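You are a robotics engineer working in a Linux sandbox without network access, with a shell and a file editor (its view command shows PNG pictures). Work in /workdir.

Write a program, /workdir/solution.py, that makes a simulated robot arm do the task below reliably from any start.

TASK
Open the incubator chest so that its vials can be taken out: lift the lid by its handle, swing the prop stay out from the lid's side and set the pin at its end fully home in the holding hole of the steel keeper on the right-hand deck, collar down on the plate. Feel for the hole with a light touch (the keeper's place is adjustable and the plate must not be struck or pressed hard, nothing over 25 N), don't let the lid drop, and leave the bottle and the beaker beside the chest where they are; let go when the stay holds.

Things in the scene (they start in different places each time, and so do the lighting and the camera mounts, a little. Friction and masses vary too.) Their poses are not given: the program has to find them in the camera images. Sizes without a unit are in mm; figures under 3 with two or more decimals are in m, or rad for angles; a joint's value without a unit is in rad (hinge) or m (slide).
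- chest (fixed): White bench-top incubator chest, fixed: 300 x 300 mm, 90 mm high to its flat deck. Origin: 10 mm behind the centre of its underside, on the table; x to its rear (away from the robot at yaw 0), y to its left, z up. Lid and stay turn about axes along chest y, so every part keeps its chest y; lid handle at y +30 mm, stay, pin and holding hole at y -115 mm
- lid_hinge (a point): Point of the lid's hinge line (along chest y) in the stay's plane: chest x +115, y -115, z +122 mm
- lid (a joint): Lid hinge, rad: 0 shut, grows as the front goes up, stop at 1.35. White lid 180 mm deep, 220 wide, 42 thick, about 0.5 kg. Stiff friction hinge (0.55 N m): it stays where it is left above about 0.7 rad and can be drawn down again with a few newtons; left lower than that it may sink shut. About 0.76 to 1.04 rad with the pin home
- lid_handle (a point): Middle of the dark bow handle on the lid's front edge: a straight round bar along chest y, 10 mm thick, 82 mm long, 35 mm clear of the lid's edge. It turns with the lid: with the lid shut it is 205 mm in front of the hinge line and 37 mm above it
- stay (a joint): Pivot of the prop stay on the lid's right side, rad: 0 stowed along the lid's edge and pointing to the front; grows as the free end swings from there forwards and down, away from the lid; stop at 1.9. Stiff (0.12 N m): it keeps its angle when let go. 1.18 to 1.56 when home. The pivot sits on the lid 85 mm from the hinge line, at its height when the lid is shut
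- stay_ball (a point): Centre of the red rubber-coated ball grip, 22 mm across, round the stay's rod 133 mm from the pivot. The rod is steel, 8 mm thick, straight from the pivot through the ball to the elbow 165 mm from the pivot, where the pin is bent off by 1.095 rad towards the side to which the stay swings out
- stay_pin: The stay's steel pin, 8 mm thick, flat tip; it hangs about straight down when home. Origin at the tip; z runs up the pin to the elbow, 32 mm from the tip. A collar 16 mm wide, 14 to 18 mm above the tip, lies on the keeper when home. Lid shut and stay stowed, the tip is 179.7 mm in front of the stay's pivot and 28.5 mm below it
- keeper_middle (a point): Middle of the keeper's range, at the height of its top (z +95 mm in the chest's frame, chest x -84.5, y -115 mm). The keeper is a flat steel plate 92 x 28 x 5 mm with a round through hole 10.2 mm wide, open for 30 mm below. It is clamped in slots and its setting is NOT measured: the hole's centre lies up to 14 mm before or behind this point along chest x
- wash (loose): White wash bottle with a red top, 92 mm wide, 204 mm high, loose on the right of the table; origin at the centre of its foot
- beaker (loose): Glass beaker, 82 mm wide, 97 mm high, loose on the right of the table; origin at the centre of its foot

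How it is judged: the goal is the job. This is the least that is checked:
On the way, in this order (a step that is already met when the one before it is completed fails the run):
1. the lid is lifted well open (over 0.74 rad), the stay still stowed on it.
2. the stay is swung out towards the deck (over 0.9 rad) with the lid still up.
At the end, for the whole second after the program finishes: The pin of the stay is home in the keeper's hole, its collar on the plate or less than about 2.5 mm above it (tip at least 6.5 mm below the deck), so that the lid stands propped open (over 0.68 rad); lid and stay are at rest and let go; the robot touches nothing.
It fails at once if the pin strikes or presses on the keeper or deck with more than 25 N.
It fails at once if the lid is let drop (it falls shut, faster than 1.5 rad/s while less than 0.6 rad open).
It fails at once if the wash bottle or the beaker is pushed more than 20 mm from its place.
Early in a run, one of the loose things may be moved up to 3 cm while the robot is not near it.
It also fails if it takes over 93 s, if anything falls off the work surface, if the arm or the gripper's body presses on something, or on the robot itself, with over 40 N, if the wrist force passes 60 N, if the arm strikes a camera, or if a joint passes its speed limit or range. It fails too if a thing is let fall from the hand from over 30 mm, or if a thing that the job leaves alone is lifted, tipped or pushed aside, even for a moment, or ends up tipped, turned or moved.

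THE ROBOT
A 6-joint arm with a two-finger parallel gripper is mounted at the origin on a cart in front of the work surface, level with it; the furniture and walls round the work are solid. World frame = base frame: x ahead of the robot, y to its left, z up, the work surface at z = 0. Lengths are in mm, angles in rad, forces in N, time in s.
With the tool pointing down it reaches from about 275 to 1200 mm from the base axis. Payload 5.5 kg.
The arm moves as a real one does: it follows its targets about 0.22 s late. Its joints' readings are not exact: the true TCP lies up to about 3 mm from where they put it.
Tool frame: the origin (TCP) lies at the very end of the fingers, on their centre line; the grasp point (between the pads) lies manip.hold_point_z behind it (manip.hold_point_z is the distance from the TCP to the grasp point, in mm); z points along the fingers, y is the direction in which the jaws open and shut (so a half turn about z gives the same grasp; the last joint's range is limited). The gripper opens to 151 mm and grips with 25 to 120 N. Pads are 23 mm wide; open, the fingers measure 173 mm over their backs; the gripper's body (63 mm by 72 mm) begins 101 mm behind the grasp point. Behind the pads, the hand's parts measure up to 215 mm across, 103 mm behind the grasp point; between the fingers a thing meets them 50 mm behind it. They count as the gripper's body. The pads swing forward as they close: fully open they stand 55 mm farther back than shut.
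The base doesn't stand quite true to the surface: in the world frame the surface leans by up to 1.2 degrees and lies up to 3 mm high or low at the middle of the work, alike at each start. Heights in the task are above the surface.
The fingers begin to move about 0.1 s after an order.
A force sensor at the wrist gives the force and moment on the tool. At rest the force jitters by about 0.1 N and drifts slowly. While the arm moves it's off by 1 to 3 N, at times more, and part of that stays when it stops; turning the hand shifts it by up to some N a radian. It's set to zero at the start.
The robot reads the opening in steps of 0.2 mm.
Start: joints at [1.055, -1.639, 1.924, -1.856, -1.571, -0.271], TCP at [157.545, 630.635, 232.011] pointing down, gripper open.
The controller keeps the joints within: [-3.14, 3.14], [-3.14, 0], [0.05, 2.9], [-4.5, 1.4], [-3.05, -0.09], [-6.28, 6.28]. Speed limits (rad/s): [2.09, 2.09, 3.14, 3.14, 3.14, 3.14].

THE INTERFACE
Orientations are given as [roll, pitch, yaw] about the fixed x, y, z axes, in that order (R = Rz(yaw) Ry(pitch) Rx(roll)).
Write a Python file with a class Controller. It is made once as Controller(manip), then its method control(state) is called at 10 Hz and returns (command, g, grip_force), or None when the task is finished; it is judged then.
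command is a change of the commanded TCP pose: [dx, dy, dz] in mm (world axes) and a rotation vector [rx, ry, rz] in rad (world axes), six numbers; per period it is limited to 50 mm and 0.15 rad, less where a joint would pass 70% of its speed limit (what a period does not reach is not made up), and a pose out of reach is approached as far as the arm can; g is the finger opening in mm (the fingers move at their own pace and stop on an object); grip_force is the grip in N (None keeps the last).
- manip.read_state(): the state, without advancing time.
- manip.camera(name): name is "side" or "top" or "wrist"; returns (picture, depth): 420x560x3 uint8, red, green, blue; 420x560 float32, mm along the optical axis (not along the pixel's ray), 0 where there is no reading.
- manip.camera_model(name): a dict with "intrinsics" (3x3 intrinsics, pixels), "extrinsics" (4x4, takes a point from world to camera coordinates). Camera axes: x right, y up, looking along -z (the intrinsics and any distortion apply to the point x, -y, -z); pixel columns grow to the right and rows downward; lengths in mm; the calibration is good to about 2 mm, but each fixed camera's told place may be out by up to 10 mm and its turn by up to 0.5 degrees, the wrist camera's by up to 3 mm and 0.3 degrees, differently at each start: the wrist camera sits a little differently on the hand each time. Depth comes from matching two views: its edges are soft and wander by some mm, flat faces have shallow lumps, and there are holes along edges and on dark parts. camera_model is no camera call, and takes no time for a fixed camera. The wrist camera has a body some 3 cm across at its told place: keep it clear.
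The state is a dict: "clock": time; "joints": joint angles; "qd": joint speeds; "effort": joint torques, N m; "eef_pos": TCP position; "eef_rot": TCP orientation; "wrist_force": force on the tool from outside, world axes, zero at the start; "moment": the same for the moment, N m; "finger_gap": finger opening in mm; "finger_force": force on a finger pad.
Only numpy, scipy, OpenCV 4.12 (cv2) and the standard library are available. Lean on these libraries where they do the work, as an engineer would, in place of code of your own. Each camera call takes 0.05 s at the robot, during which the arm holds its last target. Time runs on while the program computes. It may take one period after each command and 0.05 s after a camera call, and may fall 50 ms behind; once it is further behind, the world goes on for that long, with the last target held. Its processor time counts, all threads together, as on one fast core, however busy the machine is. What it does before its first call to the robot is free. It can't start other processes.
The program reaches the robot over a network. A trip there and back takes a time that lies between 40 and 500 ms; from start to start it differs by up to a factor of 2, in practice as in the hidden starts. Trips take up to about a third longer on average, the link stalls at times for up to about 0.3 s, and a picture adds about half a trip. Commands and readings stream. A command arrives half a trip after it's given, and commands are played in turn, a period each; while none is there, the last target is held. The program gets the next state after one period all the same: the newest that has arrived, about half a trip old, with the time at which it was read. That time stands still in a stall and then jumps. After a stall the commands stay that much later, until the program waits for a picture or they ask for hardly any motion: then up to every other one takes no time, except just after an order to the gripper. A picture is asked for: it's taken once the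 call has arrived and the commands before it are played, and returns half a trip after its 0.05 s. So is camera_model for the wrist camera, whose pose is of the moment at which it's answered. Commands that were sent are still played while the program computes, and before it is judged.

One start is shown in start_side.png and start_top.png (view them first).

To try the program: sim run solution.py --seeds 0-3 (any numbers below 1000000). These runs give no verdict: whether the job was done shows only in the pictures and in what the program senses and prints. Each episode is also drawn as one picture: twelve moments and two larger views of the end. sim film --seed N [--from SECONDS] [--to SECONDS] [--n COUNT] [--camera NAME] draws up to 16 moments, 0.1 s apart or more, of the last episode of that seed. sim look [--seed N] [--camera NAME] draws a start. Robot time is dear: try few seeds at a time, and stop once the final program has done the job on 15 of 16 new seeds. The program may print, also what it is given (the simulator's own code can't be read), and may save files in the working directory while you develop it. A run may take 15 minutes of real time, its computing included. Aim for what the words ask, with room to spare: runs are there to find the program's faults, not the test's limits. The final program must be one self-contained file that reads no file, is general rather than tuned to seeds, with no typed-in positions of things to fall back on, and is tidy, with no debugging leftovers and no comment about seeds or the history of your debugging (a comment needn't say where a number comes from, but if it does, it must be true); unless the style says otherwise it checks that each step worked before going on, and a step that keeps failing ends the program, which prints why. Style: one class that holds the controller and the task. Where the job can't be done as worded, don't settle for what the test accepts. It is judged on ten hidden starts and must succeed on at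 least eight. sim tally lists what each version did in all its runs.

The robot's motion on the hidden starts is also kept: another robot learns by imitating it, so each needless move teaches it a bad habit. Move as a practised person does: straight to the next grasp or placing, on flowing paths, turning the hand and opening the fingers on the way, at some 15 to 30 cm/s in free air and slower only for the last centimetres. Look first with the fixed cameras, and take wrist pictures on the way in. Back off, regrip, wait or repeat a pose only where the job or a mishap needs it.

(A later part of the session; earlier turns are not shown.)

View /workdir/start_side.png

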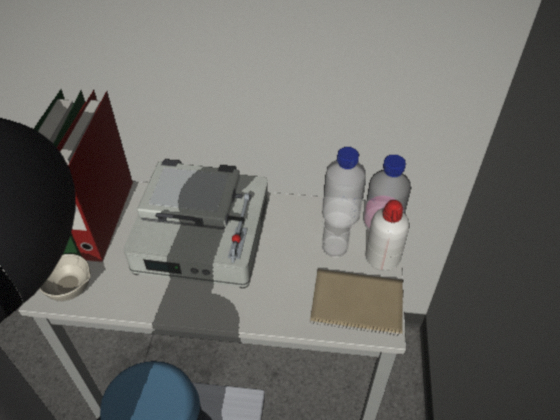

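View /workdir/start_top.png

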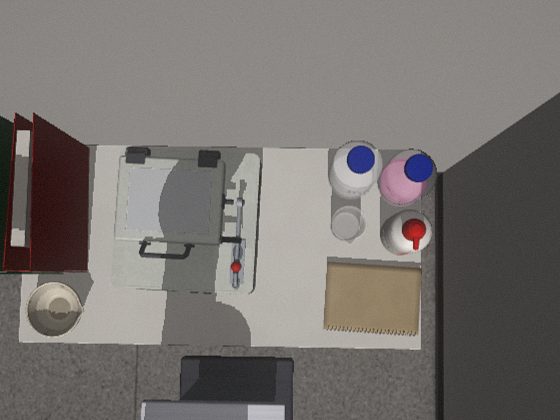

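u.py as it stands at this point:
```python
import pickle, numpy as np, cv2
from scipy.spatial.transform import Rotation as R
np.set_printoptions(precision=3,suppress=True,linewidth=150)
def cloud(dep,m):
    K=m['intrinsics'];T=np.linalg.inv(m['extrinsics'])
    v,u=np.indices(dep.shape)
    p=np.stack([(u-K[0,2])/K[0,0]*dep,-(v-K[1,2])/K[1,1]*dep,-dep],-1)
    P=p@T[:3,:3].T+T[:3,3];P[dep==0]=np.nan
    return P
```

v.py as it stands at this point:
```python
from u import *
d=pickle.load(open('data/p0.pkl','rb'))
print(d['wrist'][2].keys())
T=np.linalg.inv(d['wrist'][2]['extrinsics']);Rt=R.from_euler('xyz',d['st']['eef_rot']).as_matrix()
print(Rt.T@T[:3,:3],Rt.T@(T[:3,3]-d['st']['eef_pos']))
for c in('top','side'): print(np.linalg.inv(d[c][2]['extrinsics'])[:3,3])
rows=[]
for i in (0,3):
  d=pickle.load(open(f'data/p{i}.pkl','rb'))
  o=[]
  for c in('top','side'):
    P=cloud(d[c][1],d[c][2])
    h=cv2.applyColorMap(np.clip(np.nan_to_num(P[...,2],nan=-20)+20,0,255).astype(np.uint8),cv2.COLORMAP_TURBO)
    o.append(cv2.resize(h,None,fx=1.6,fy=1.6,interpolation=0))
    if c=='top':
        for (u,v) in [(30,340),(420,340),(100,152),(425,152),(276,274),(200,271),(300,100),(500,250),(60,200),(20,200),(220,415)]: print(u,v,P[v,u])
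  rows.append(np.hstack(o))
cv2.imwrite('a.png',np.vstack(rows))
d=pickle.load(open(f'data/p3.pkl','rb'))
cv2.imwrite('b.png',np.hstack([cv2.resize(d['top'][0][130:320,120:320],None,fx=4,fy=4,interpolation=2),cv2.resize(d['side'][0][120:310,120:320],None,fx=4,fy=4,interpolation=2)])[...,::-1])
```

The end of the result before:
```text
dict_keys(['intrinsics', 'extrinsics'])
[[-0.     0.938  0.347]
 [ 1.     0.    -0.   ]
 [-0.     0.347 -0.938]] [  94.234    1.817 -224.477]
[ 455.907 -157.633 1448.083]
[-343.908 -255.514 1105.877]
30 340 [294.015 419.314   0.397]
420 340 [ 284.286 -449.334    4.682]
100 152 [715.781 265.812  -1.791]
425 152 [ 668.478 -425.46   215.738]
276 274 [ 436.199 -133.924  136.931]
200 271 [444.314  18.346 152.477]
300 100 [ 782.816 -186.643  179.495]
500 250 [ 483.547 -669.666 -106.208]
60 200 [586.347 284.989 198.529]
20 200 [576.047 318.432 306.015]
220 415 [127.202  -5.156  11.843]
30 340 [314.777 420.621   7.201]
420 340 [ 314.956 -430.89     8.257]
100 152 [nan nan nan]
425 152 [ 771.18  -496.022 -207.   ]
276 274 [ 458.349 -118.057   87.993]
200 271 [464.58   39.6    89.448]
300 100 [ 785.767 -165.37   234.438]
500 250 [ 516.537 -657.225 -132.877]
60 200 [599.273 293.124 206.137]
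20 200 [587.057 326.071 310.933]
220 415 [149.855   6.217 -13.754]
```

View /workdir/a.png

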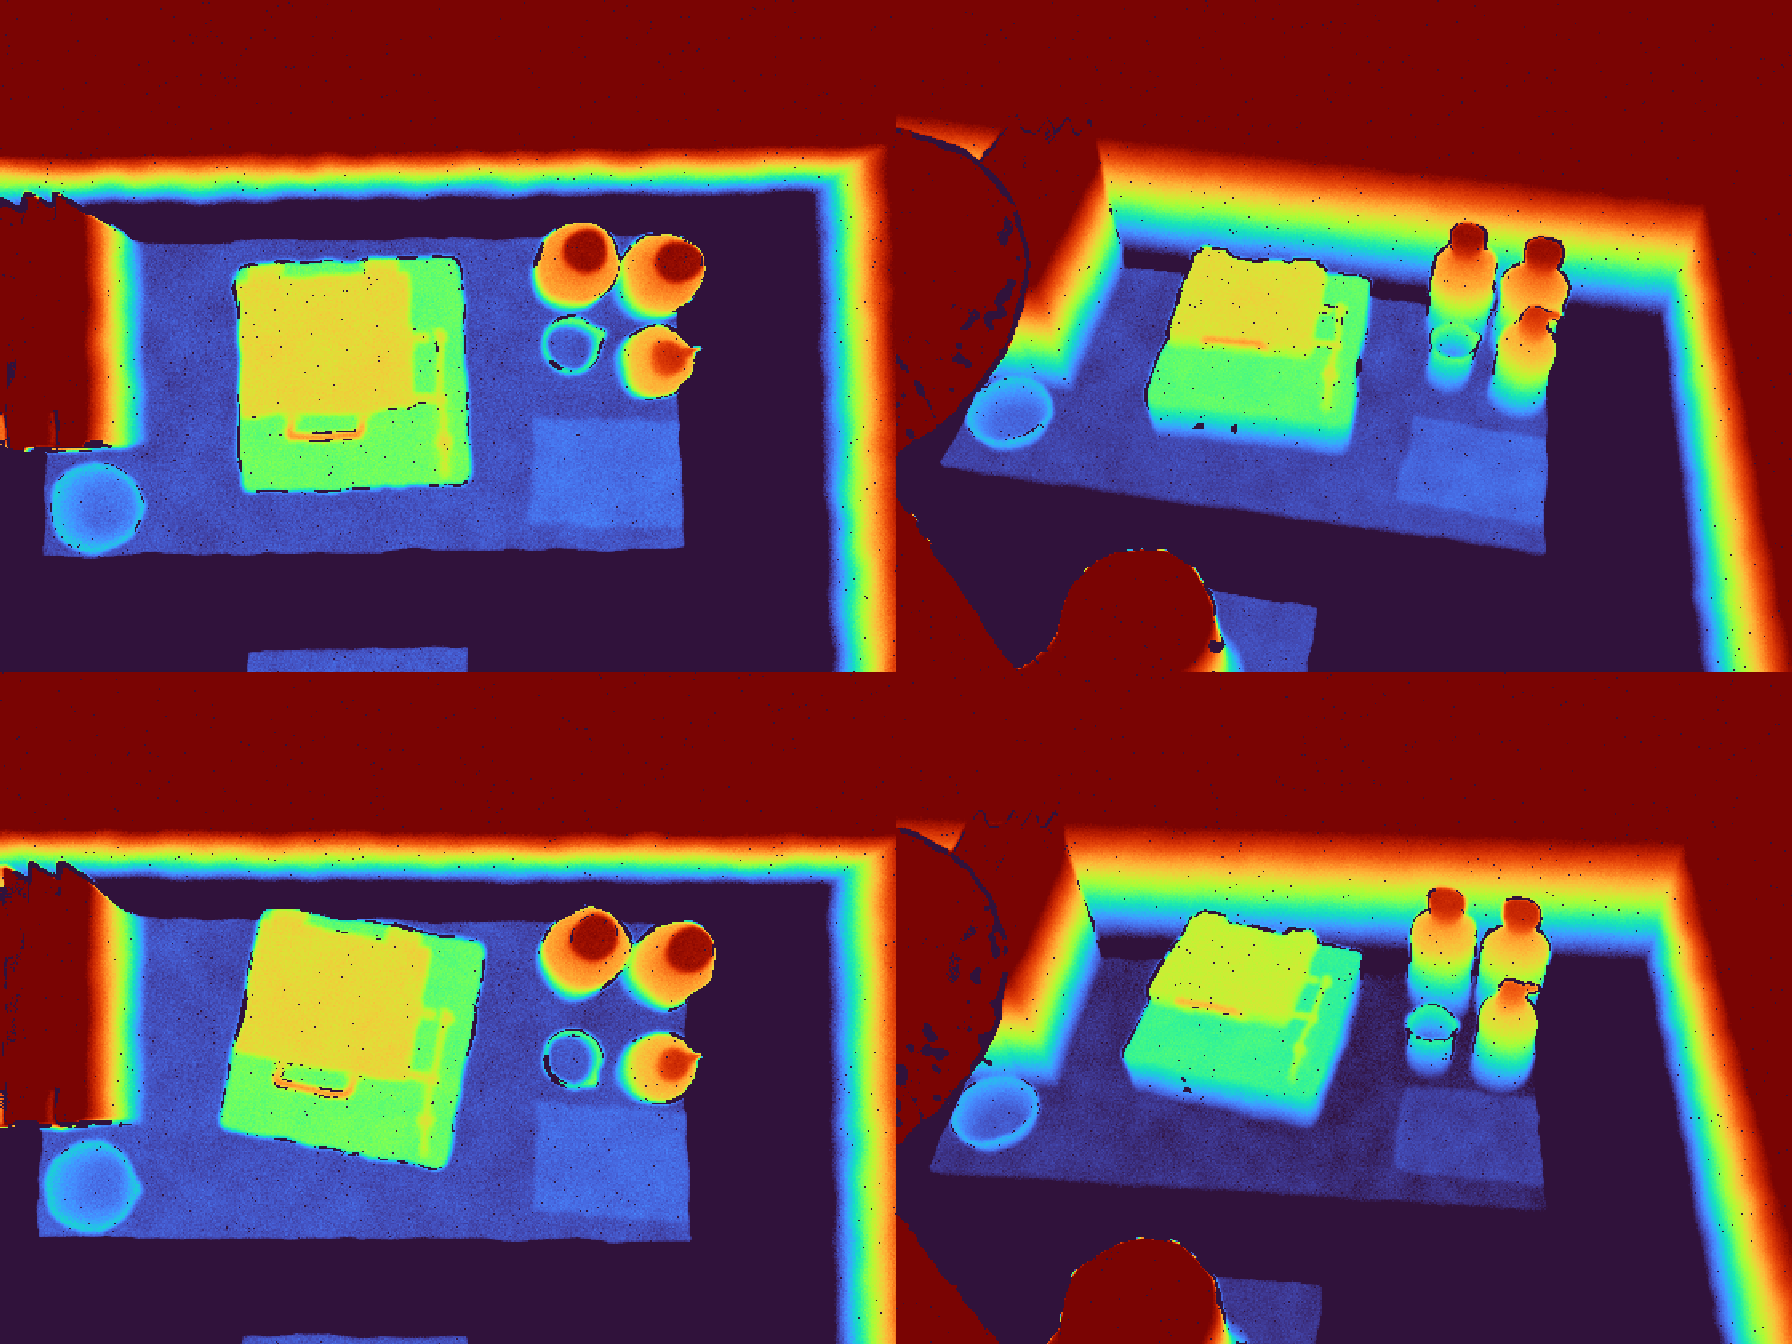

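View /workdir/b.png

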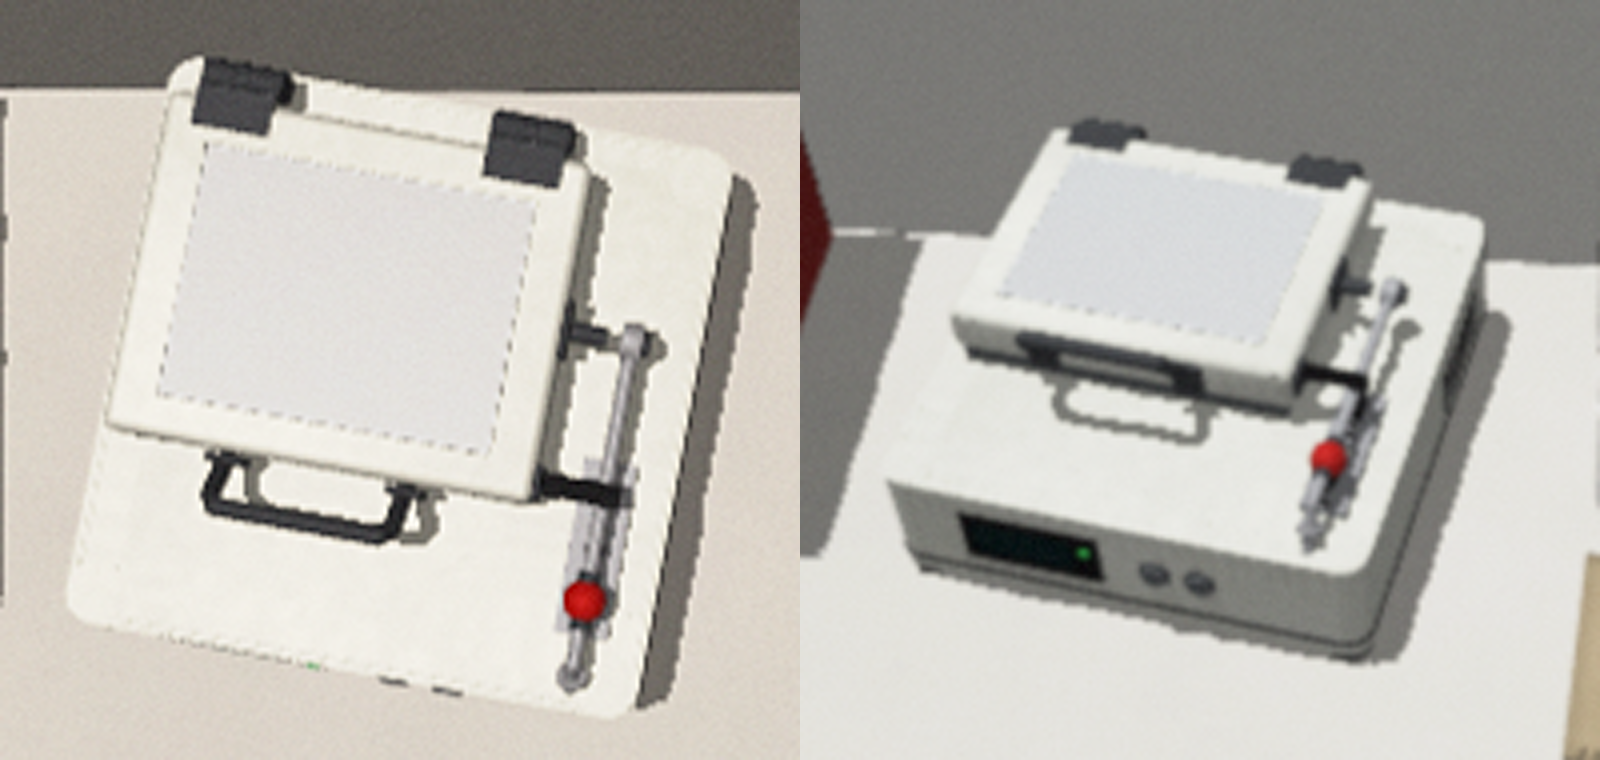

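```bash
cd /workdir; cat > kin.py <<'E'
from u import *
from scipy.optimize import least_squares
def fk(q,L=0,all=False):
    d=[180.7,0,0,174.15,119.85,116.55+L];a=[0,-612.7,-571.55,0,0,0];al=[np.pi/2,0,0,np.pi/2,-np.pi/2,0]
    T=np.diag([-1.,-1,1,1]);o=[]
    for i in range(6):
        c,s,ca,sa=np.cos(q[i]),np.sin(q[i]),np.cos(al[i]),np.sin(al[i])
        T=T@np.array([[c,-s*ca,s*sa,a[i]*c],[s,c*ca,-c*sa,a[i]*s],[0,sa,ca,d[i]],[0,0,0,1]]);o.append(T[:3,3])
    return (T,np.array(o)) if all else T
q0=np.array([1.055, -1.6387, 1.9242, -1.8563, -1.5708, -0.271])
if __name__=='__main__':
    print(fk(q0))
    def pt(a,s,d,h):
        f=a-s;return np.array([115-85*np.cos(a)-d*np.cos(f)+h*np.sin(f),122+85*np.sin(a)+d*np.sin(f)+h*np.cos(f)])
    for x in(-98.5,-84.5,-70.5):
        for z in (135,110,95,81):
            r=least_squares(lambda v:pt(*v,179.7,-28.5)-[x,z],[.9,1.3]).x
            print(x,z,r,'tilt',round(r[0]-r[1]+.476,3),pt(*r,133,0))
    for i in range(6):
        d=pickle.load(open(f'data/p{i}.pkl','rb'));P=cloud(d['top'][1],d['top'][2]).reshape(-1,3)
        b=P[(P[:,2]>150)&(P[:,1]>240)&(P[:,0]<720)];print('binder',np.percentile(b,[.5,99.5],axis=0).ravel())
E
python3 kin.py
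```

```text
[[  0.97   -0.242   0.    157.609]
 [ -0.242  -0.97    0.    631.055]
 [  0.     -0.     -1.    514.469]
 [  0.      0.      0.      1.   ]]
-98.5 135 [1.053 1.237] tilt 0.292 [-57.798 171.558]
-98.5 110 [0.937 1.238] tilt 0.175 [-62.35  151.065]
-98.5 95 [0.852 1.219] tilt 0.11 [-65.112 138.341]
-98.5 81 [0.764 1.187] tilt 0.053 [-67.631 126.169]
-84.5 135 [1.208 1.425] tilt 0.259 [-45.022 172.876]
-84.5 110 [1.084 1.426] tilt 0.134 [-50.065 152.513]
-84.5 95 [0.994 1.407] tilt 0.063 [-53.17  139.851]
-84.5 81 [0.901 1.376] tilt 0.0 [-56.032 127.72 ]
-70.5 135 [1.362 1.6  ] tilt 0.237 [-31.856 173.727]
-70.5 110 [1.228 1.601] tilt 0.103 [-37.406 153.565]
-70.5 95 [1.131 1.582] tilt 0.025 [-40.877 140.996]
-70.5 81 [1.032 1.551] tilt -0.043 [-44.106 128.922]
binder [435.798 280.815 152.455 713.549 393.564 316.139]
binder [441.954 290.62  151.736 717.521 380.024 323.371]
binder [427.294 298.639 151.694 709.67  350.037 315.786]
binder [447.13  290.177 151.47  718.352 373.505 318.166]
binder [438.906 288.32  152.115 715.68  368.306 310.74 ]
binder [432.361 290.178 151.631 712.016 341.013 309.786]
```

```bash
cd /workdir; cat > e1.py <<'E'
import numpy as np, cv2, pickle, os
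from scipy.spatial.transform import Rotation as Rot, Slerp
from scipy.interpolate import BPoly
HINGE=np.array([115.,122.])
def arm(el,d,h): return np.array([-d*np.cos(el)+h*np.sin(el), d*np.sin(el)+h*np.cos(el)])
def ease(t): return t*t*(3-2*t)
def cloud(dep,K,T):
    v,u=np.indices(dep.shape)
    p=np.stack([(u-K[0,2])/K[0,0]*dep,-(v-K[1,2])/K[1,1]*dep,-dep],-1)
    P=p@T[:3,:3].T+T[:3,3];P[dep==0]=np.nan
    return P
def plane(p,tols):
    k=np.ones(len(p),bool)
    for t in tols:
        A=np.c_[p[:,:2],np.ones(len(p))];c=np.linalg.lstsq(A[k],p[k,2],rcond=None)[0];k=abs(A@c-p[:,2])<t
    return c
class Controller:
    def __init__(s,m):
        s.m=m;s.gen=s.run();s.log=[];s.pics={};s.g=150;s.tag=''
    def control(s,st):
        s.st=st
        try: return next(s.gen)
        except StopIteration:
            n=len(os.listdir('/workdir/data'))
            pickle.dump(dict(log=s.log,pics=s.pics,R=s.Rc,o=s.o),open('/workdir/data/e%d.pkl'%n,'wb'));print('saved',n)
    def send(s,p,R):
        c=np.r_[p-s.p,(R*s.R.inv()).as_rotvec()];s.p=p;s.R=R
        s.log.append(dict(s.st,cmd=p,cmdR=R.as_quat(),tag=s.tag))
        return c,s.g,25
    def wait(s,n):
        for _ in range(n): yield s.send(s.p,s.R)
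    def glide(s,pts,R,v=200):
        c=BPoly(np.array([s.p]+pts)[:,None,:],[0,1]);u=np.linspace(0,1,100)
        L=np.r_[0,np.cumsum(np.linalg.norm(np.diff(c(u),axis=0),axis=1))]
        sl=Slerp([0,1],Rot.concatenate([s.R,R]))
        n=int(10*max(L[-1]/v,(R*s.R.inv()).magnitude()/.8,.8))
        for i in range(1,n+1):
            e=ease(i/n);yield s.send(c(np.interp(e*L[-1],L,u)),sl(e))
    def pic(s,name):
        yield from s.wait(3)
        im,d=s.m.camera('wrist');st=s.m.read_state();m=s.m.camera_model('wrist')
        s.pics[name]=(im,d,m,st);return im,d,m
    def W(s,xz,y): return s.o+s.Rc.apply([xz[0],y,xz[1]])
    def hand(s,tilt,yaw): return s.Rc*Rot.from_euler('y',-tilt)*Rot.from_euler('xyz',[np.pi,0,yaw])
    def run(s):
        s.p=s.st['eef_pos'].copy();s.R=Rot.from_euler('xyz',s.st['eef_rot'])
        im,d=s.m.camera('top');m=s.m.camera_model('top');s.pics['top']=(im,d,m,s.st)
        P=cloud(d,m['intrinsics'],np.linalg.inv(m['extrinsics']))
        c=plane(P[(abs(P[...,2])<25)&(P[...,0]>280)],[10,6,4,4])
        h=P[...,2]-P[...,:2]@c[:2]-c[2]
        mk=cv2.morphologyEx(((h>60)&(h<175)).astype(np.uint8),cv2.MORPH_CLOSE,np.ones((3,3)))
        mk=cv2.morphologyEx(mk,cv2.MORPH_OPEN,np.ones((5,5)))
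        n,lab=cv2.connectedComponents(mk);best=None
        for i in range(1,n):
            q=P[(lab==i)&(h>60)][:,:2].astype(np.float32)
            r=cv2.minAreaRect(q);e=abs(r[1][0]-300)+abs(r[1][1]-300)
            if best is None or e<best[0]: best=e,r
        r=best[1];yaw=np.radians((r[2]+45)%90-45);print(c,r,yaw)
        s.Rc=Rot.from_rotvec([c[1],-c[0],0])*Rot.from_euler('z',yaw)
        s.o=np.r_[r[0],np.dot(r[0],c[:2])+c[2]]+s.Rc.apply([10,0,0])
        s.g=40
        R=s.hand(.35,np.pi/2);z=R.apply([0,0,1]);H=s.W(HINGE+arm(0,205,37),30)
        view=H-60*z
        s.tag='in'
        yield from s.glide([s.p+[60,-200,60],view-120*z+[-40,120,0],view],R)
        im,d,m=yield from s.pic('handle')
        P=cloud(d,m['intrinsics'],np.linalg.inv(m['extrinsics']));C=s.Rc.inv().apply(P.reshape(-1,3)-s.o).reshape(P.shape)
        k=(abs(C[...,0]+90)<22)&(abs(C[...,1]-30)<15)&(C[...,2]>145)&(C[...,2]<180)&(im.max(2)<110)
        print('bar',k.sum(),np.median(C[k],0),np.percentile(C[k],[5,95],axis=0))
        if k.sum()<40: return
        b=np.median(C[k],0);s.o=s.o+s.Rc.apply([b[0]+90-1,0,b[2]-163])
        H=s.W(HINGE+arm(0,205,37),30)
        s.tag='down'
        yield from s.glide([H+18*z],R,80)
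        yield from s.wait(5)
        s.g=0;s.tag='close'
        yield from s.wait(12)
        yield from s.pic('grip')
        print(s.st['finger_gap'],s.st['wrist_force'])
        s.tag='lift';n=35;f0=s.st['wrist_force'];off=0
        for i in range(1,n+1):
            e=ease(i/n);a=1.1*e;R=s.hand(.35-.45*e,np.pi/2)
            f=s.st['wrist_force'];rad=s.Rc.apply([-np.cos(a+.18),0,np.sin(a+.18)])
            off+=np.clip(.02*f@rad,-.5,.5)
            if np.linalg.norm(f)>45: print('abort');return
            yield s.send(s.W(HINGE+arm(a,205,37),30)+R.apply([0,0,18])+off*rad,R)
        print('off',off)
        yield from s.wait(5)
        yield from s.pic('lifted')
        s.g=48;s.tag='open'
        yield from s.wait(8)
        R2=s.hand(-.1,np.pi);z=R2.apply([0,0,1]);B=s.W(HINGE+arm(1.1,218,0),-115)
        s.tag='over'
        yield from s.glide([s.p+[0,0,70],B-80*z,B-50*z],R2)
        yield from s.pic('ball')
        yield from s.glide([s.W([-60,280],-115)],s.hand(.26,np.pi)) if False else s.wait(1)
        s.pics['side']=s.m.camera('side')+(s.m.camera_model('side'),s.st)
E
sim run e1.py --seeds 2-3
```

```text
seed 2: ran (16.28 s)
  peaks (forces smoothed over 0.04 s; joint_speed as a share of its limit): {'wrist_N': 22.34, 'joint_speed': 0.46}
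  printed:
    [-5.83432998e-03  1.84452182e-03  9.12904091e+00] ((543.02685546875, 6.7477264404296875), (307.8218994140625, 310.560302734375), 81.59040069580078) -0.14677519663170058
    bar 314 [-98.99418505  30.29911431 158.44197714] [[-101.50404229   16.94496815  149.29689999]
     [ -92.57051619   43.69027382  160.00407043]]
    7.680000000000001 [19.00547618 -1.44495596 -3.8404283 ]
    off 2.7347168102276167
    saved 6
seed 3: ran (16.47 s)
  peaks (forces smoothed over 0.04 s; joint_speed as a share of its limit): {'wrist_N': 30.06, 'joint_speed': 0.49}
  printed:
    [-9.12642553e-03 -6.31528869e-03  6.75853538e+00] ((525.677001953125, -12.361663818359375), (307.90423583984375, 306.3816833496094), 1.6448113918304443) 0.028707374361751813
    bar 319 [-93.2619708   31.38013484 164.3955789 ] [[-96.0061935   16.44602155 152.11425612]
     [-84.92856783  44.03679518 166.04078316]]
    7.4879999999999995 [29.31165048  1.79400669 -6.13022786]
    off 2.95837253652585
    saved 7
seed 2 drawn, picture: /workdir/pics/film_8_2.png
seed 3 drawn, picture: /workdir/pics/film_8_3.png
2 run
```

View /workdir/pics/film_8_2.png

```bash
cd /workdir; cat > v.py <<'E'
from u import *
rows=[]
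for i in (6,7):
    d=pickle.load(open(f'data/e{i}.pkl','rb'))
    rows.append(np.hstack([d['pics'][k][0] for k in('handle','grip','ball')]))
    rows.append(np.hstack([cv2.applyColorMap(np.clip((d['pics'][k][1]-150)*.6,0,255).astype(np.uint8),cv2.COLORMAP_TURBO) for k in('handle','grip','ball')]))
    if i==7:
      for l in d['log']: print(l['tag'],round(l['clock'],2),l['cmd'].round(1),(l['eef_pos']-l['cmd']).round(1),l['wrist_force'].round(1),round(l['finger_gap'],1),round(l['finger_force'],1))
    for k in d['pics']: print(k,d['pics'][k][3]['clock'])
cv2.imwrite('a.png',np.vstack(rows)[...,::-1])
E
python3 v.py; python3 -c "import matplotlib"
```

View /workdir/a.png

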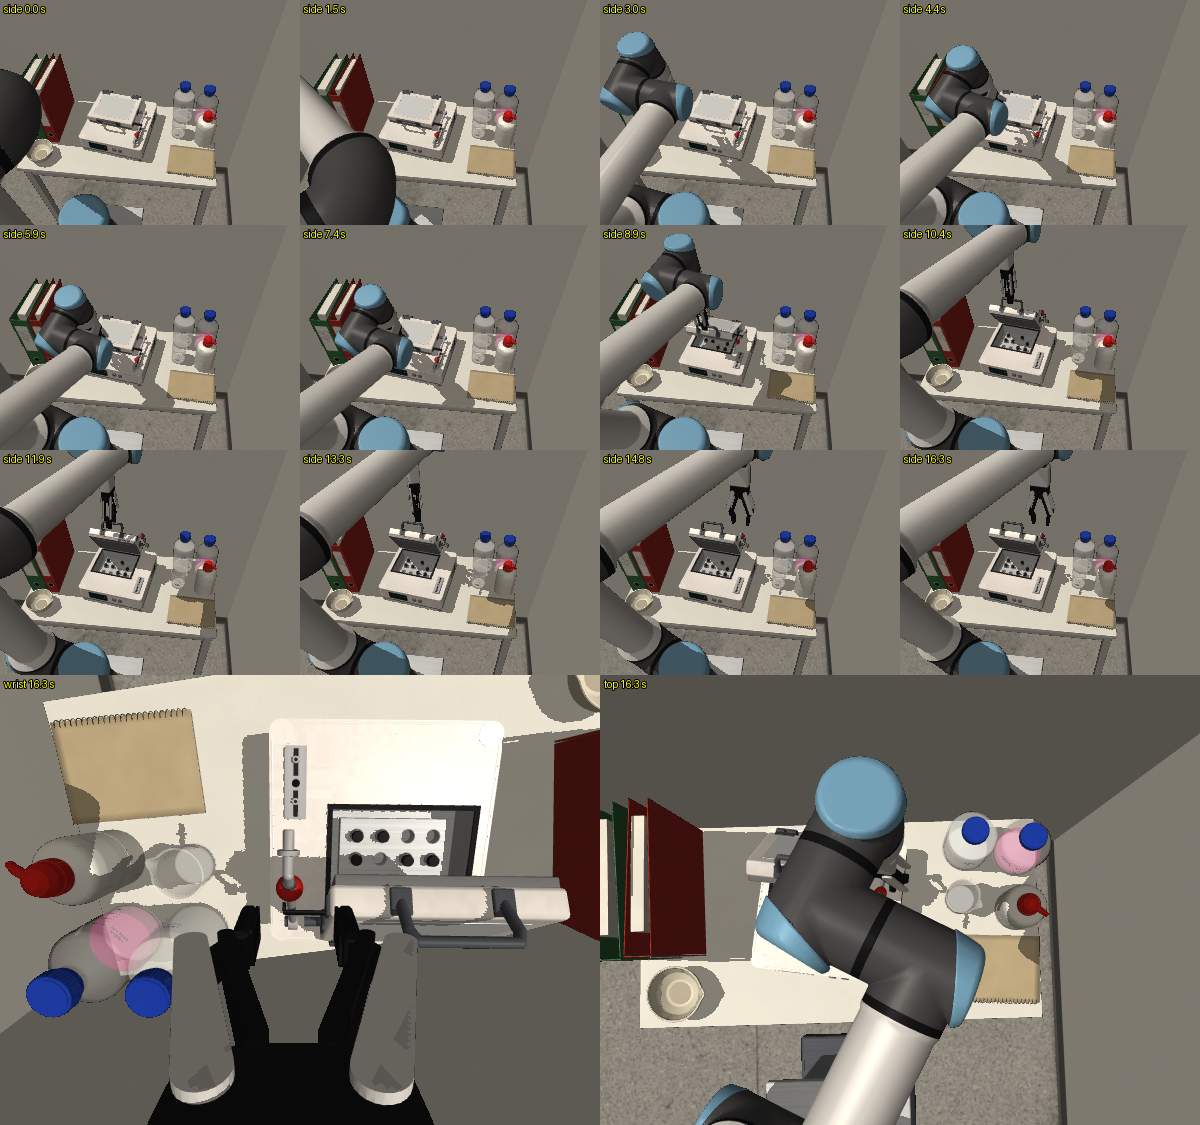

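```text
top 0.0
handle 3.8583
grip 6.9583
lifted 11.4583
ball 14.6583
side 14.8167
in 0.0 [158.  629.  232.5] [-0.5  1.6 -0.5] [0. 0. 0.] 150.7 0.0
in 0.22 [159.5 624.3 233.9] [-1.9  6.3 -1.9] [0. 0. 0.] 150.7 0.0
in 0.32 [161.8 616.6 236.1] [-4.1 13.8 -4. ] [-0.2  0.3 -0.2] 147.3 0.0
in 0.42 [165.  606.3 239.1] [-7.  22.9 -6.7] [-0.2  0.6 -0.5] 135.6 0.0
in 0.51 [169.2 593.3 242.6] [-10.3  32.8  -9.4] [-0.5 -0.  -0.1] 121.5 0.0
in 0.61 [174.1 578.1 246.7] [-13.5  42.6 -11.8] [-0.4  0.8  0.2] 103.3 0.0
in 0.71 [180.  560.7 251.1] [-16.7  51.8 -13.8] [-0.1  0.7 -0.8] 83.3 0.0
in 0.82 [186.6 541.3 255.7] [-19.6  59.4 -15.1] [ 0.1  1.1 -1.1] 65.9 0.0
in 0.92 [194.1 520.2 260.5] [-22.6  67.1 -16.3] [-0.3  1.2 -0.8] 49.9 0.0
in 1.01 [202.3 497.5 265.3] [-25.9  75.5 -17.1] [-0.2  0.7 -0.5] 40.1 0.0
in 1.12 [211.2 473.5 269.9] [-28.2  80.4 -16.9] [ 0.7  0.7 -1. ] 39.9 0.0
in 1.21 [220.7 448.3 274.3] [-31.4  87.7 -17. ] [-0.   0.2 -0.6] 39.9 0.0
in 1.32 [230.9 422.1 278.4] [-33.1  90.8 -15.9] [-0.3  0.3  0.2] 39.9 0.0
in 1.41 [241.6 395.1 282. ] [-36.1  96.8 -15.2] [ 0.4 -0.1 -0.7] 39.9 0.0
in 1.52 [252.8 367.6 285.1] [-37.2  98.1 -13.4] [-0.7 -0.4 -0.8] 39.9 0.0
in 1.61 [264.4 339.7 287.6] [-39.8 102.8 -11.9] [-0.6 -0.3  1.3] 39.9 0.0
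in 1.71 [276.3 311.7 289.3] [-41.3 104.6  -9.6] [0.8 0.1 0.8] 39.9 0.0
in 1.81 [288.5 283.8 290.2] [-42.6 105.6  -7. ] [ 0.3 -0.3 -0.4] 39.9 0.0
in 1.91 [300.8 256.1 290.2] [-43.5 105.9  -4.2] [ 0.2 -0.7 -0.7] 39.9 0.0
in 2.01 [313.2 229.  289.3] [-44.2 105.3  -1. ] [-0.4  0.8  0.1] 39.9 0.0
in 2.12 [325.5 202.5 287.4] [-43.6 101.6   2.4] [-1.  -0.2  0.7] 39.9 0.0
in 2.22 [337.7 177.1 284.4] [-43.7  99.4   5.9] [ 0.1 -0.2  0.5] 39.9 0.0
in 2.32 [349.6 152.8 280.4] [-43.5  96.4   9.5] [ 0.9 -0.5 -0.3] 39.9 0.0
in 2.41 [361.2 130.  275.4] [-43.9  94.8  13.3] [-0.4 -0.7  1.7] 39.9 0.0
in 2.51 [372.2 108.8 269.5] [-42.9  90.   16.9] [-0.7 -0.6 -0.1] 39.9 0.0
in 2.61 [382.5  89.6 262.7] [-41.4  84.5  20.3] [ 0.1 -0.2 -1. ] 39.9 0.0
in 2.72 [392.1  72.4 255.4] [-38.4  76.2  22.9] [ 0.6  0.1 -0.4] 39.9 0.0
in 2.82 [400.6  57.4 247.9] [-35.9  69.1  25.2] [ 0.1  0.  -0.1] 39.9 0.0
in 2.92 [408.2  44.7 240.3] [-32.8  61.4  26.6] [-0.3 -0.2 -0.7] 39.9 0.0
in 3.02 [414.5  34.3 233.3] [-29.2  53.1  26.9] [-0.2 -0.7 -0.2] 39.9 0.0
in 3.12 [419.5  26.4 227.1] [-25.2  44.5  25.9] [-1.1  0.  -0.3] 39.9 0.0
in 3.22 [423.2  20.7 222.3] [-20.8  35.7  23.4] [-0.1 -1.2  0. ] 39.9 0.0
in 3.32 [425.5  17.3 219.2] [-16.1  27.   19.4] [ 0.6 -1.1 -0. ] 39.9 0.0
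in 3.41 [426.3  16.1 218.1] [-11.5  19.   14.5] [-0.1 -0.3 -0.3] 39.9 0.0
in 3.51 [426.3  16.1 218.1] [-6.9 11.3  9. ] [-0.2 -0.2  0.1] 39.9 0.0
in 3.61 [426.3  16.1 218.1] [-3.7  6.   4.8] [-0.1 -0.3 -0.5] 39.9 0.0
in 3.71 [426.3  16.1 218.1] [-1.8  2.8  2.2] [ 0.1 -0.2 -0.4] 39.9 0.0
down 3.82 [427.   16.1 215.7] [-1.5  1.1  3.3] [ 0.3 -0.  -0.1] 39.9 0.0
down 4.12 [429.   16.1 209. ] [-2.8  0.1  9.2] [-0.1  0.  -0.1] 39.9 0.0
down 4.22 [431.9  16.2 199.5] [-5.5  0.  18.4] [-0.   0.2  0.2] 39.9 0.0
down 4.32 [435.4  16.2 188.1] [-8.4 -0.1 28.2] [-0.1 -0.1  0.4] 39.9 0.0
down 4.42 [439.   16.2 176.1] [-10.5  -0.2  35.5] [-0.2  0.1  0.5] 39.9 0.0
down 4.53 [442.4  16.2 164.7] [-11.7  -0.3  39.6] [-0.3  0.3  0.4] 39.9 0.0
down 4.62 [445.3  16.3 155.2] [-11.9  -0.3  40.6] [-0.2 -0.  -0. ] 39.9 0.0
down 4.72 [447.3  16.3 148.5] [-10.7  -0.4  36.5] [ 0.1  0.5 -0.2] 39.9 0.0
down 4.83 [448.1  16.3 146.1] [-7.9 -0.3 27.2] [-0.1  0.4 -0.6] 39.9 0.0
down 4.92 [448.1  16.3 146.1] [-5.1 -0.3 18. ] [-0.1  0.2 -1. ] 39.9 0.0
down 5.02 [448.1  16.3 146.1] [-2.9 -0.1  9.8] [ 0.4 -0.  -0.9] 39.9 0.0
down 5.12 [448.1  16.3 146.1] [-1.4 -0.   4.6] [ 0.4 -0.3 -0.6] 39.9 0.0
down 5.22 [448.1  16.3 146.1] [-0.7  0.   1.9] [-0.1 -0.3 -0.5] 39.9 0.0
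down 5.33 [448.1  16.3 146.1] [-0.3  0.   0.8] [ 0.1 -0.1 -0.2] 39.9 0.0
close 5.42 [448.1  16.3 146.1] [-0.1  0.   0.4] [-0.1 -0.1 -0.1] 39.9 0.0
close 5.52 [448.1  16.3 146.1] [-0.   0.   0.1] [-0.1  0.1 -0.1] 39.9 0.0
close 5.62 [448.1  16.3 146.1] [-0.  -0.   0.1] [ 0.1 -0.1 -0.3] 34.9 0.0
close 5.72 [448.1  16.3 146.1] [ 0. -0.  0.] [ 0.1 -0.2 -0. ] 19.0 0.0
close 5.82 [448.1  16.3 146.1] [1.7 0.  1.7] [28.9  1.5 -8.5] 7.5 28.5
close 5.92 [448.1  16.3 146.1] [1.7 0.  1.6] [29.4  1.7 -6.3] 7.5 28.7
close 6.03 [448.1  16.3 146.1] [1.7 0.  1.6] [29.3  1.7 -6.1] 7.5 28.8
close 6.12 [448.1  16.3 146.1] [1.7 0.  1.6] [29.2  1.7 -6.1] 7.5 28.8
close 6.22 [448.1  16.3 146.1] [1.7 0.  1.6] [29.1  1.7 -6. ] 7.5 28.8
close 6.32 [448.1  16.3 146.1] [1.7 0.  1.6] [29.2  1.8 -6.1] 7.5 28.8
close 6.42 [448.1  16.3 146.1] [1.7 0.  1.6] [29.3  1.8 -6.2] 7.5 28.8
close 6.52 [448.1  16.3 146.1] [1.7 0.  1.6] [29.1  1.7 -6.1] 7.5 28.8
close 6.62 [448.1  16.3 146.1] [1.7 0.  1.6] [29.2  1.8 -6.2] 7.5 28.8
close 6.72 [448.1  16.3 146.1] [1.7 0.  1.6] [29.3  1.8 -6.1] 7.5 28.8
close 6.82 [448.1  16.3 146.1] [1.7 0.  1.6] [29.2  1.8 -6. ] 7.5 28.8
lift 6.92 [448.6  16.3 146.5] [ 1.1 -0.   1.2] [29.3  1.8 -6.1] 7.5 28.8
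lift 7.23 [449.4  16.3 148. ] [ 0.4 -0.  -0.3] [29.2  1.7 -6.1] 7.5 28.8
lift 7.32 [450.3  16.4 150.4] [-0.5 -0.1 -2.7] [28.4  1.7 -6.1] 7.5 28.8
lift 7.43 [451.4  16.4 153.6] [-1.6 -0.1 -5.9] [26.1  0.3 -8.6] 7.5 28.6
lift 7.54 [452.8  16.5 157.7] [-2.9 -0.2 -9.7] [ 24.3  -1.4 -11.1] 7.5 28.3
lift 7.64 [454.4  16.6 162.5] [ -4.2  -0.2 -13.5] [ 18.4  -1.7 -10.3] 7.5 28.7
lift 7.74 [456.1  16.7 168. ] [ -5.4  -0.3 -17.1] [11.8 -2.4 -9.4] 7.5 29.1
lift 7.84 [458.   16.7 174. ] [ -6.8  -0.3 -20.6] [ 4.3 -3.4 -8.1] 7.5 29.5
lift 7.93 [460.2  16.9 180.6] [ -8.2  -0.4 -24. ] [-2.5 -3.3 -6.5] 7.5 30.0
lift 8.03 [462.7  17.  187.7] [ -9.6  -0.5 -26.9] [-10.   -4.4  -4.4] 7.5 30.7
lift 8.13 [465.5  17.1 195.1] [-11.1  -0.6 -29.4] [-16.2  -5.1  -2.9] 7.5 31.0
lift 8.24 [468.7  17.2 202.9] [-12.6  -0.6 -30.9] [-21.5  -4.9  -0.7] 7.5 31.4
lift 8.33 [472.4  17.4 210.8] [-14.4  -0.8 -33.1] [-24.4  -5.4   1.1] 7.5 31.7
lift 8.43 [476.5  17.5 218.8] [-16.2  -0.9 -34.2] [-26.3  -5.9   3.2] 7.5 31.9
lift 8.54 [481.1  17.7 226.9] [-17.7  -1.  -34.1] [-26.   -5.8   3.7] 7.5 31.8
lift 8.63 [486.2  17.9 234.8] [-19.8  -1.1 -34.9] [-24.7  -5.7   4.2] 7.5 31.7
lift 8.73 [491.8  18.1 242.5] [-21.6  -1.2 -34.6] [-21.3  -5.9   2.6] 7.5 31.2
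lift 8.84 [497.8  18.4 249.9] [-23.   -1.3 -33.1] [-17.4  -6.3   2. ] 7.5 30.8
lift 8.94 [504.3  18.6 256.9] [-24.7  -1.4 -32. ] [-12.1  -7.4   0. ] 7.5 30.3
lift 9.04 [511.   18.8 263.5] [-26.3  -1.5 -30.6] [-8.9 -6.8 -1.9] 7.5 29.8
lift 9.13 [518.   19.1 269.6] [-28.1  -1.6 -29.6] [-7.2 -8.  -3.3] 7.5 29.5
lift 9.24 [525.1  19.3 275.2] [-28.7  -1.6 -27.2] [-7.  -8.3 -2.5] 7.5 29.3
lift 9.34 [532.1  19.5 280.4] [-29.4  -1.7 -25.3] [-8.5 -8.7 -0.4] 7.5 29.5
lift 9.43 [539.1  19.8 285.2] [-30.3  -1.8 -23.8] [-11.6  -8.6   1.4] 7.5 29.6
lift 9.53 [545.9  20.  289.5] [-30.3  -1.8 -21.8] [-13.3  -8.7   5.4] 7.5 30.0
lift 9.63 [552.4  20.2 293.4] [-29.8  -1.8 -19.7] [-14.5  -8.2   8.4] 7.5 30.4
lift 9.74 [558.5  20.4 296.8] [-28.3  -1.8 -17.2] [-14.5  -8.7  10.3] 7.5 30.4
lift 9.83 [564.3  20.6 299.8] [-27.6  -1.8 -15.6] [-14.9  -8.8  11.3] 7.5 30.5
lift 9.93 [569.5  20.7 302.3] [-26.   -1.8 -13.7] [-14.4  -9.2  11.5] 7.5 30.3
lift 10.04 [574.1  20.9 304.4] [-23.6  -1.7 -11.4] [-11.7  -8.4   9.7] 7.5 30.1
lift 10.14 [578.1  21.  306.1] [-21.3  -1.6  -9.7] [-10.7  -9.2   7.7] 7.5 29.7
lift 10.23 [581.3  21.1 307.4] [-19.3  -1.6  -8.2] [ -9.  -10.5   6.3] 7.5 29.3
lift 10.33 [583.7  21.2 308.3] [-16.3  -1.5  -6.6] [ -8.6 -10.5   4.7] 7.5 29.1
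lift 10.43 [585.2  21.2 308.8] [-13.1  -1.4  -5.1] [ -8.1 -10.4   3.1] 7.5 28.9
lift 10.54 [585.7  21.2 309.1] [-9.2 -1.2 -3.5] [ -7.1 -10.5   2.9] 7.5 28.7
lift 10.63 [585.7  21.2 309.1] [-6.2 -1.2 -2.3] [ -6.3 -10.8   1.3] 7.5 28.5
lift 10.73 [585.7  21.2 309.1] [-3.7 -1.1 -1.3] [ -5.6 -10.6   1.6] 7.5 28.5
lift 10.83 [585.7  21.2 309.1] [-2.  -1.  -0.7] [ -6.1 -10.6   1.2] 7.5 28.4
lift 10.94 [585.7  21.2 309.1] [-1.1 -1.  -0.4] [ -5.7 -11.    0.8] 7.5 28.4
lift 11.03 [585.7  21.2 309.1] [-0.7 -1.  -0.2] [ -5.6 -11.2   0.2] 7.5 28.3
lift 11.13 [585.7  21.2 309.1] [-0.6 -1.  -0.2] [ -5.7 -11.1   0.1] 7.5 28.3
lift 11.24 [585.7  21.2 309.1] [-0.5 -1.  -0.2] [ -5.5 -11.3   0. ] 7.5 28.3
lift 11.34 [585.7  21.2 309.1] [-0.5 -1.  -0.2] [ -5.5 -11.3  -0.1] 7.5 28.3
open 11.43 [585.7  21.2 309.1] [-0.5 -1.  -0.1] [ -5.5 -11.3  -0.1] 7.5 28.3
open 11.78 [585.7  21.2 309.1] [-0.5 -1.  -0.1] [ -5.6 -11.4  -0.1] 7.5 28.3
open 11.88 [585.7  21.2 309.1] [-0.3 -0.8 -0.2] [ 0.6 -0.2 -0.6] 11.3 0.0
open 11.98 [585.7  21.2 309.1] [-0.  -0.1 -0. ] [ 0.1  0.1 -0.2] 27.1 0.0
open 12.09 [585.7  21.2 309.1] [ 0. -0. -0.] [-0.1 -0.  -0.2] 44.5 0.0
open 12.18 [585.7  21.2 309.1] [ 0. -0.  0.] [-0.2 -0.  -0.3] 48.0 0.0
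open 12.29 [585.7  21.2 309.1] [ 0. -0. -0.] [-0.   0.  -0.4] 48.0 0.0
open 12.39 [585.7  21.2 309.1] [-0. -0. -0.] [-0.1  0.  -0.3] 48.0 0.0
over 12.48 [585.7  21.2 310.6] [ 0.   0.  -1.5] [-0.1  0.  -0.3] 48.0 0.0
over 12.58 [585.6  20.9 314.9] [ 0.1  0.3 -5.8] [-0.1 -0.  -0.3] 48.0 0.0
over 12.68 [585.4  19.6 321.5] [  0.2   1.6 -12.3] [-0.1  0.  -0.4] 48.0 0.0
over 12.79 [584.9  16.6 329.9] [  0.7   4.6 -19.5] [-0.1  0.  -0.3] 48.0 0.0
over 12.89 [584.1  11.2 339. ] [  1.5   9.7 -25.7] [ 0.5 -0.1 -1.1] 48.0 0.0
over 12.99 [582.8   3.2 348.1] [  2.7  16.7 -29.9] [ 0.2  0.4 -0.4] 48.0 0.0
over 13.09 [581.1  -7.  356.6] [  4.   24.6 -31.5] [-0.3  0.5 -0.4] 48.0 0.0
over 13.18 [579.1 -18.9 364. ] [  5.5  32.8 -31.5] [-0.1  0.5 -0.8] 48.0 0.0
over 13.28 [576.9 -31.9 370.2] [  6.7  39.7 -29.2] [-0.4 -0.6 -0. ] 48.0 0.0
over 13.38 [574.6 -45.7 375.2] [  7.7  45.2 -25.8] [ 0.  -0.3  0.9] 48.0 0.0
over 13.48 [572.2 -59.6 379. ] [  8.5  48.9 -21.7] [ 0.7  0.3 -0.2] 48.0 0.0
over 13.59 [569.8 -73.3 381.6] [  8.8  49.8 -16.8] [-0.3 -0.4 -2. ] 48.0 0.0
over 13.68 [567.5 -86.4 382.9] [  9.2  51.1 -12.7] [-0.1 -0.1 -0.1] 48.0 0.0
over 13.78 [565.3 -98.4 383. ] [ 9.2 49.7 -8. ] [-0.4 -0.9  1.3] 48.0 0.0
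over 13.88 [ 563.2 -108.8  381.8] [ 8.9 46.6 -3.3] [-0.7 -1.1  0.3] 48.0 0.0
over 13.98 [ 561.4 -117.1  379.1] [ 8.4 41.7  1.7] [-1.1  0.3  0.4] 48.0 0.0
over 14.08 [ 560.1 -122.3  375.2] [ 7.4 34.4  6.8] [-1.7  0.   0.5] 48.0 0.0
over 14.19 [ 559.4 -124.1  371.4] [ 5.8 24.  10.3] [-0.2 -0.6 -0.4] 48.0 0.0
over 14.29 [ 559.2 -124.2  369.9] [ 4.  14.8 10.1] [0.1 0.2 0. ] 48.0 0.0
over 14.39 [ 559.2 -124.2  369.9] [2.4 7.9 7.3] [-0.4 -0.5  0.3] 48.0 0.0
over 14.48 [ 559.2 -124.2  369.9] [1.3 4.  4.5] [-0.2 -0.2 -0.7] 48.0 0.0
over 14.58 [ 559.2 -124.2  369.9] [0.6 1.8 2.2] [-0.2 -0.6 -0.2] 48.0 0.0
over 14.68 [ 559.2 -124.2  369.9] [0.2 0.8 0.9] [-0.4 -0.2 -0.3] 48.0 0.0
top 0.0
handle 3.95
grip 7.0667
lifted 11.6167
ball 14.8333
side 15.0
Traceback (most recent call last):
  File "<string>", line 1, in <module>
    import matplotlib
ModuleNotFoundError: No module named 'matplotlib'
```

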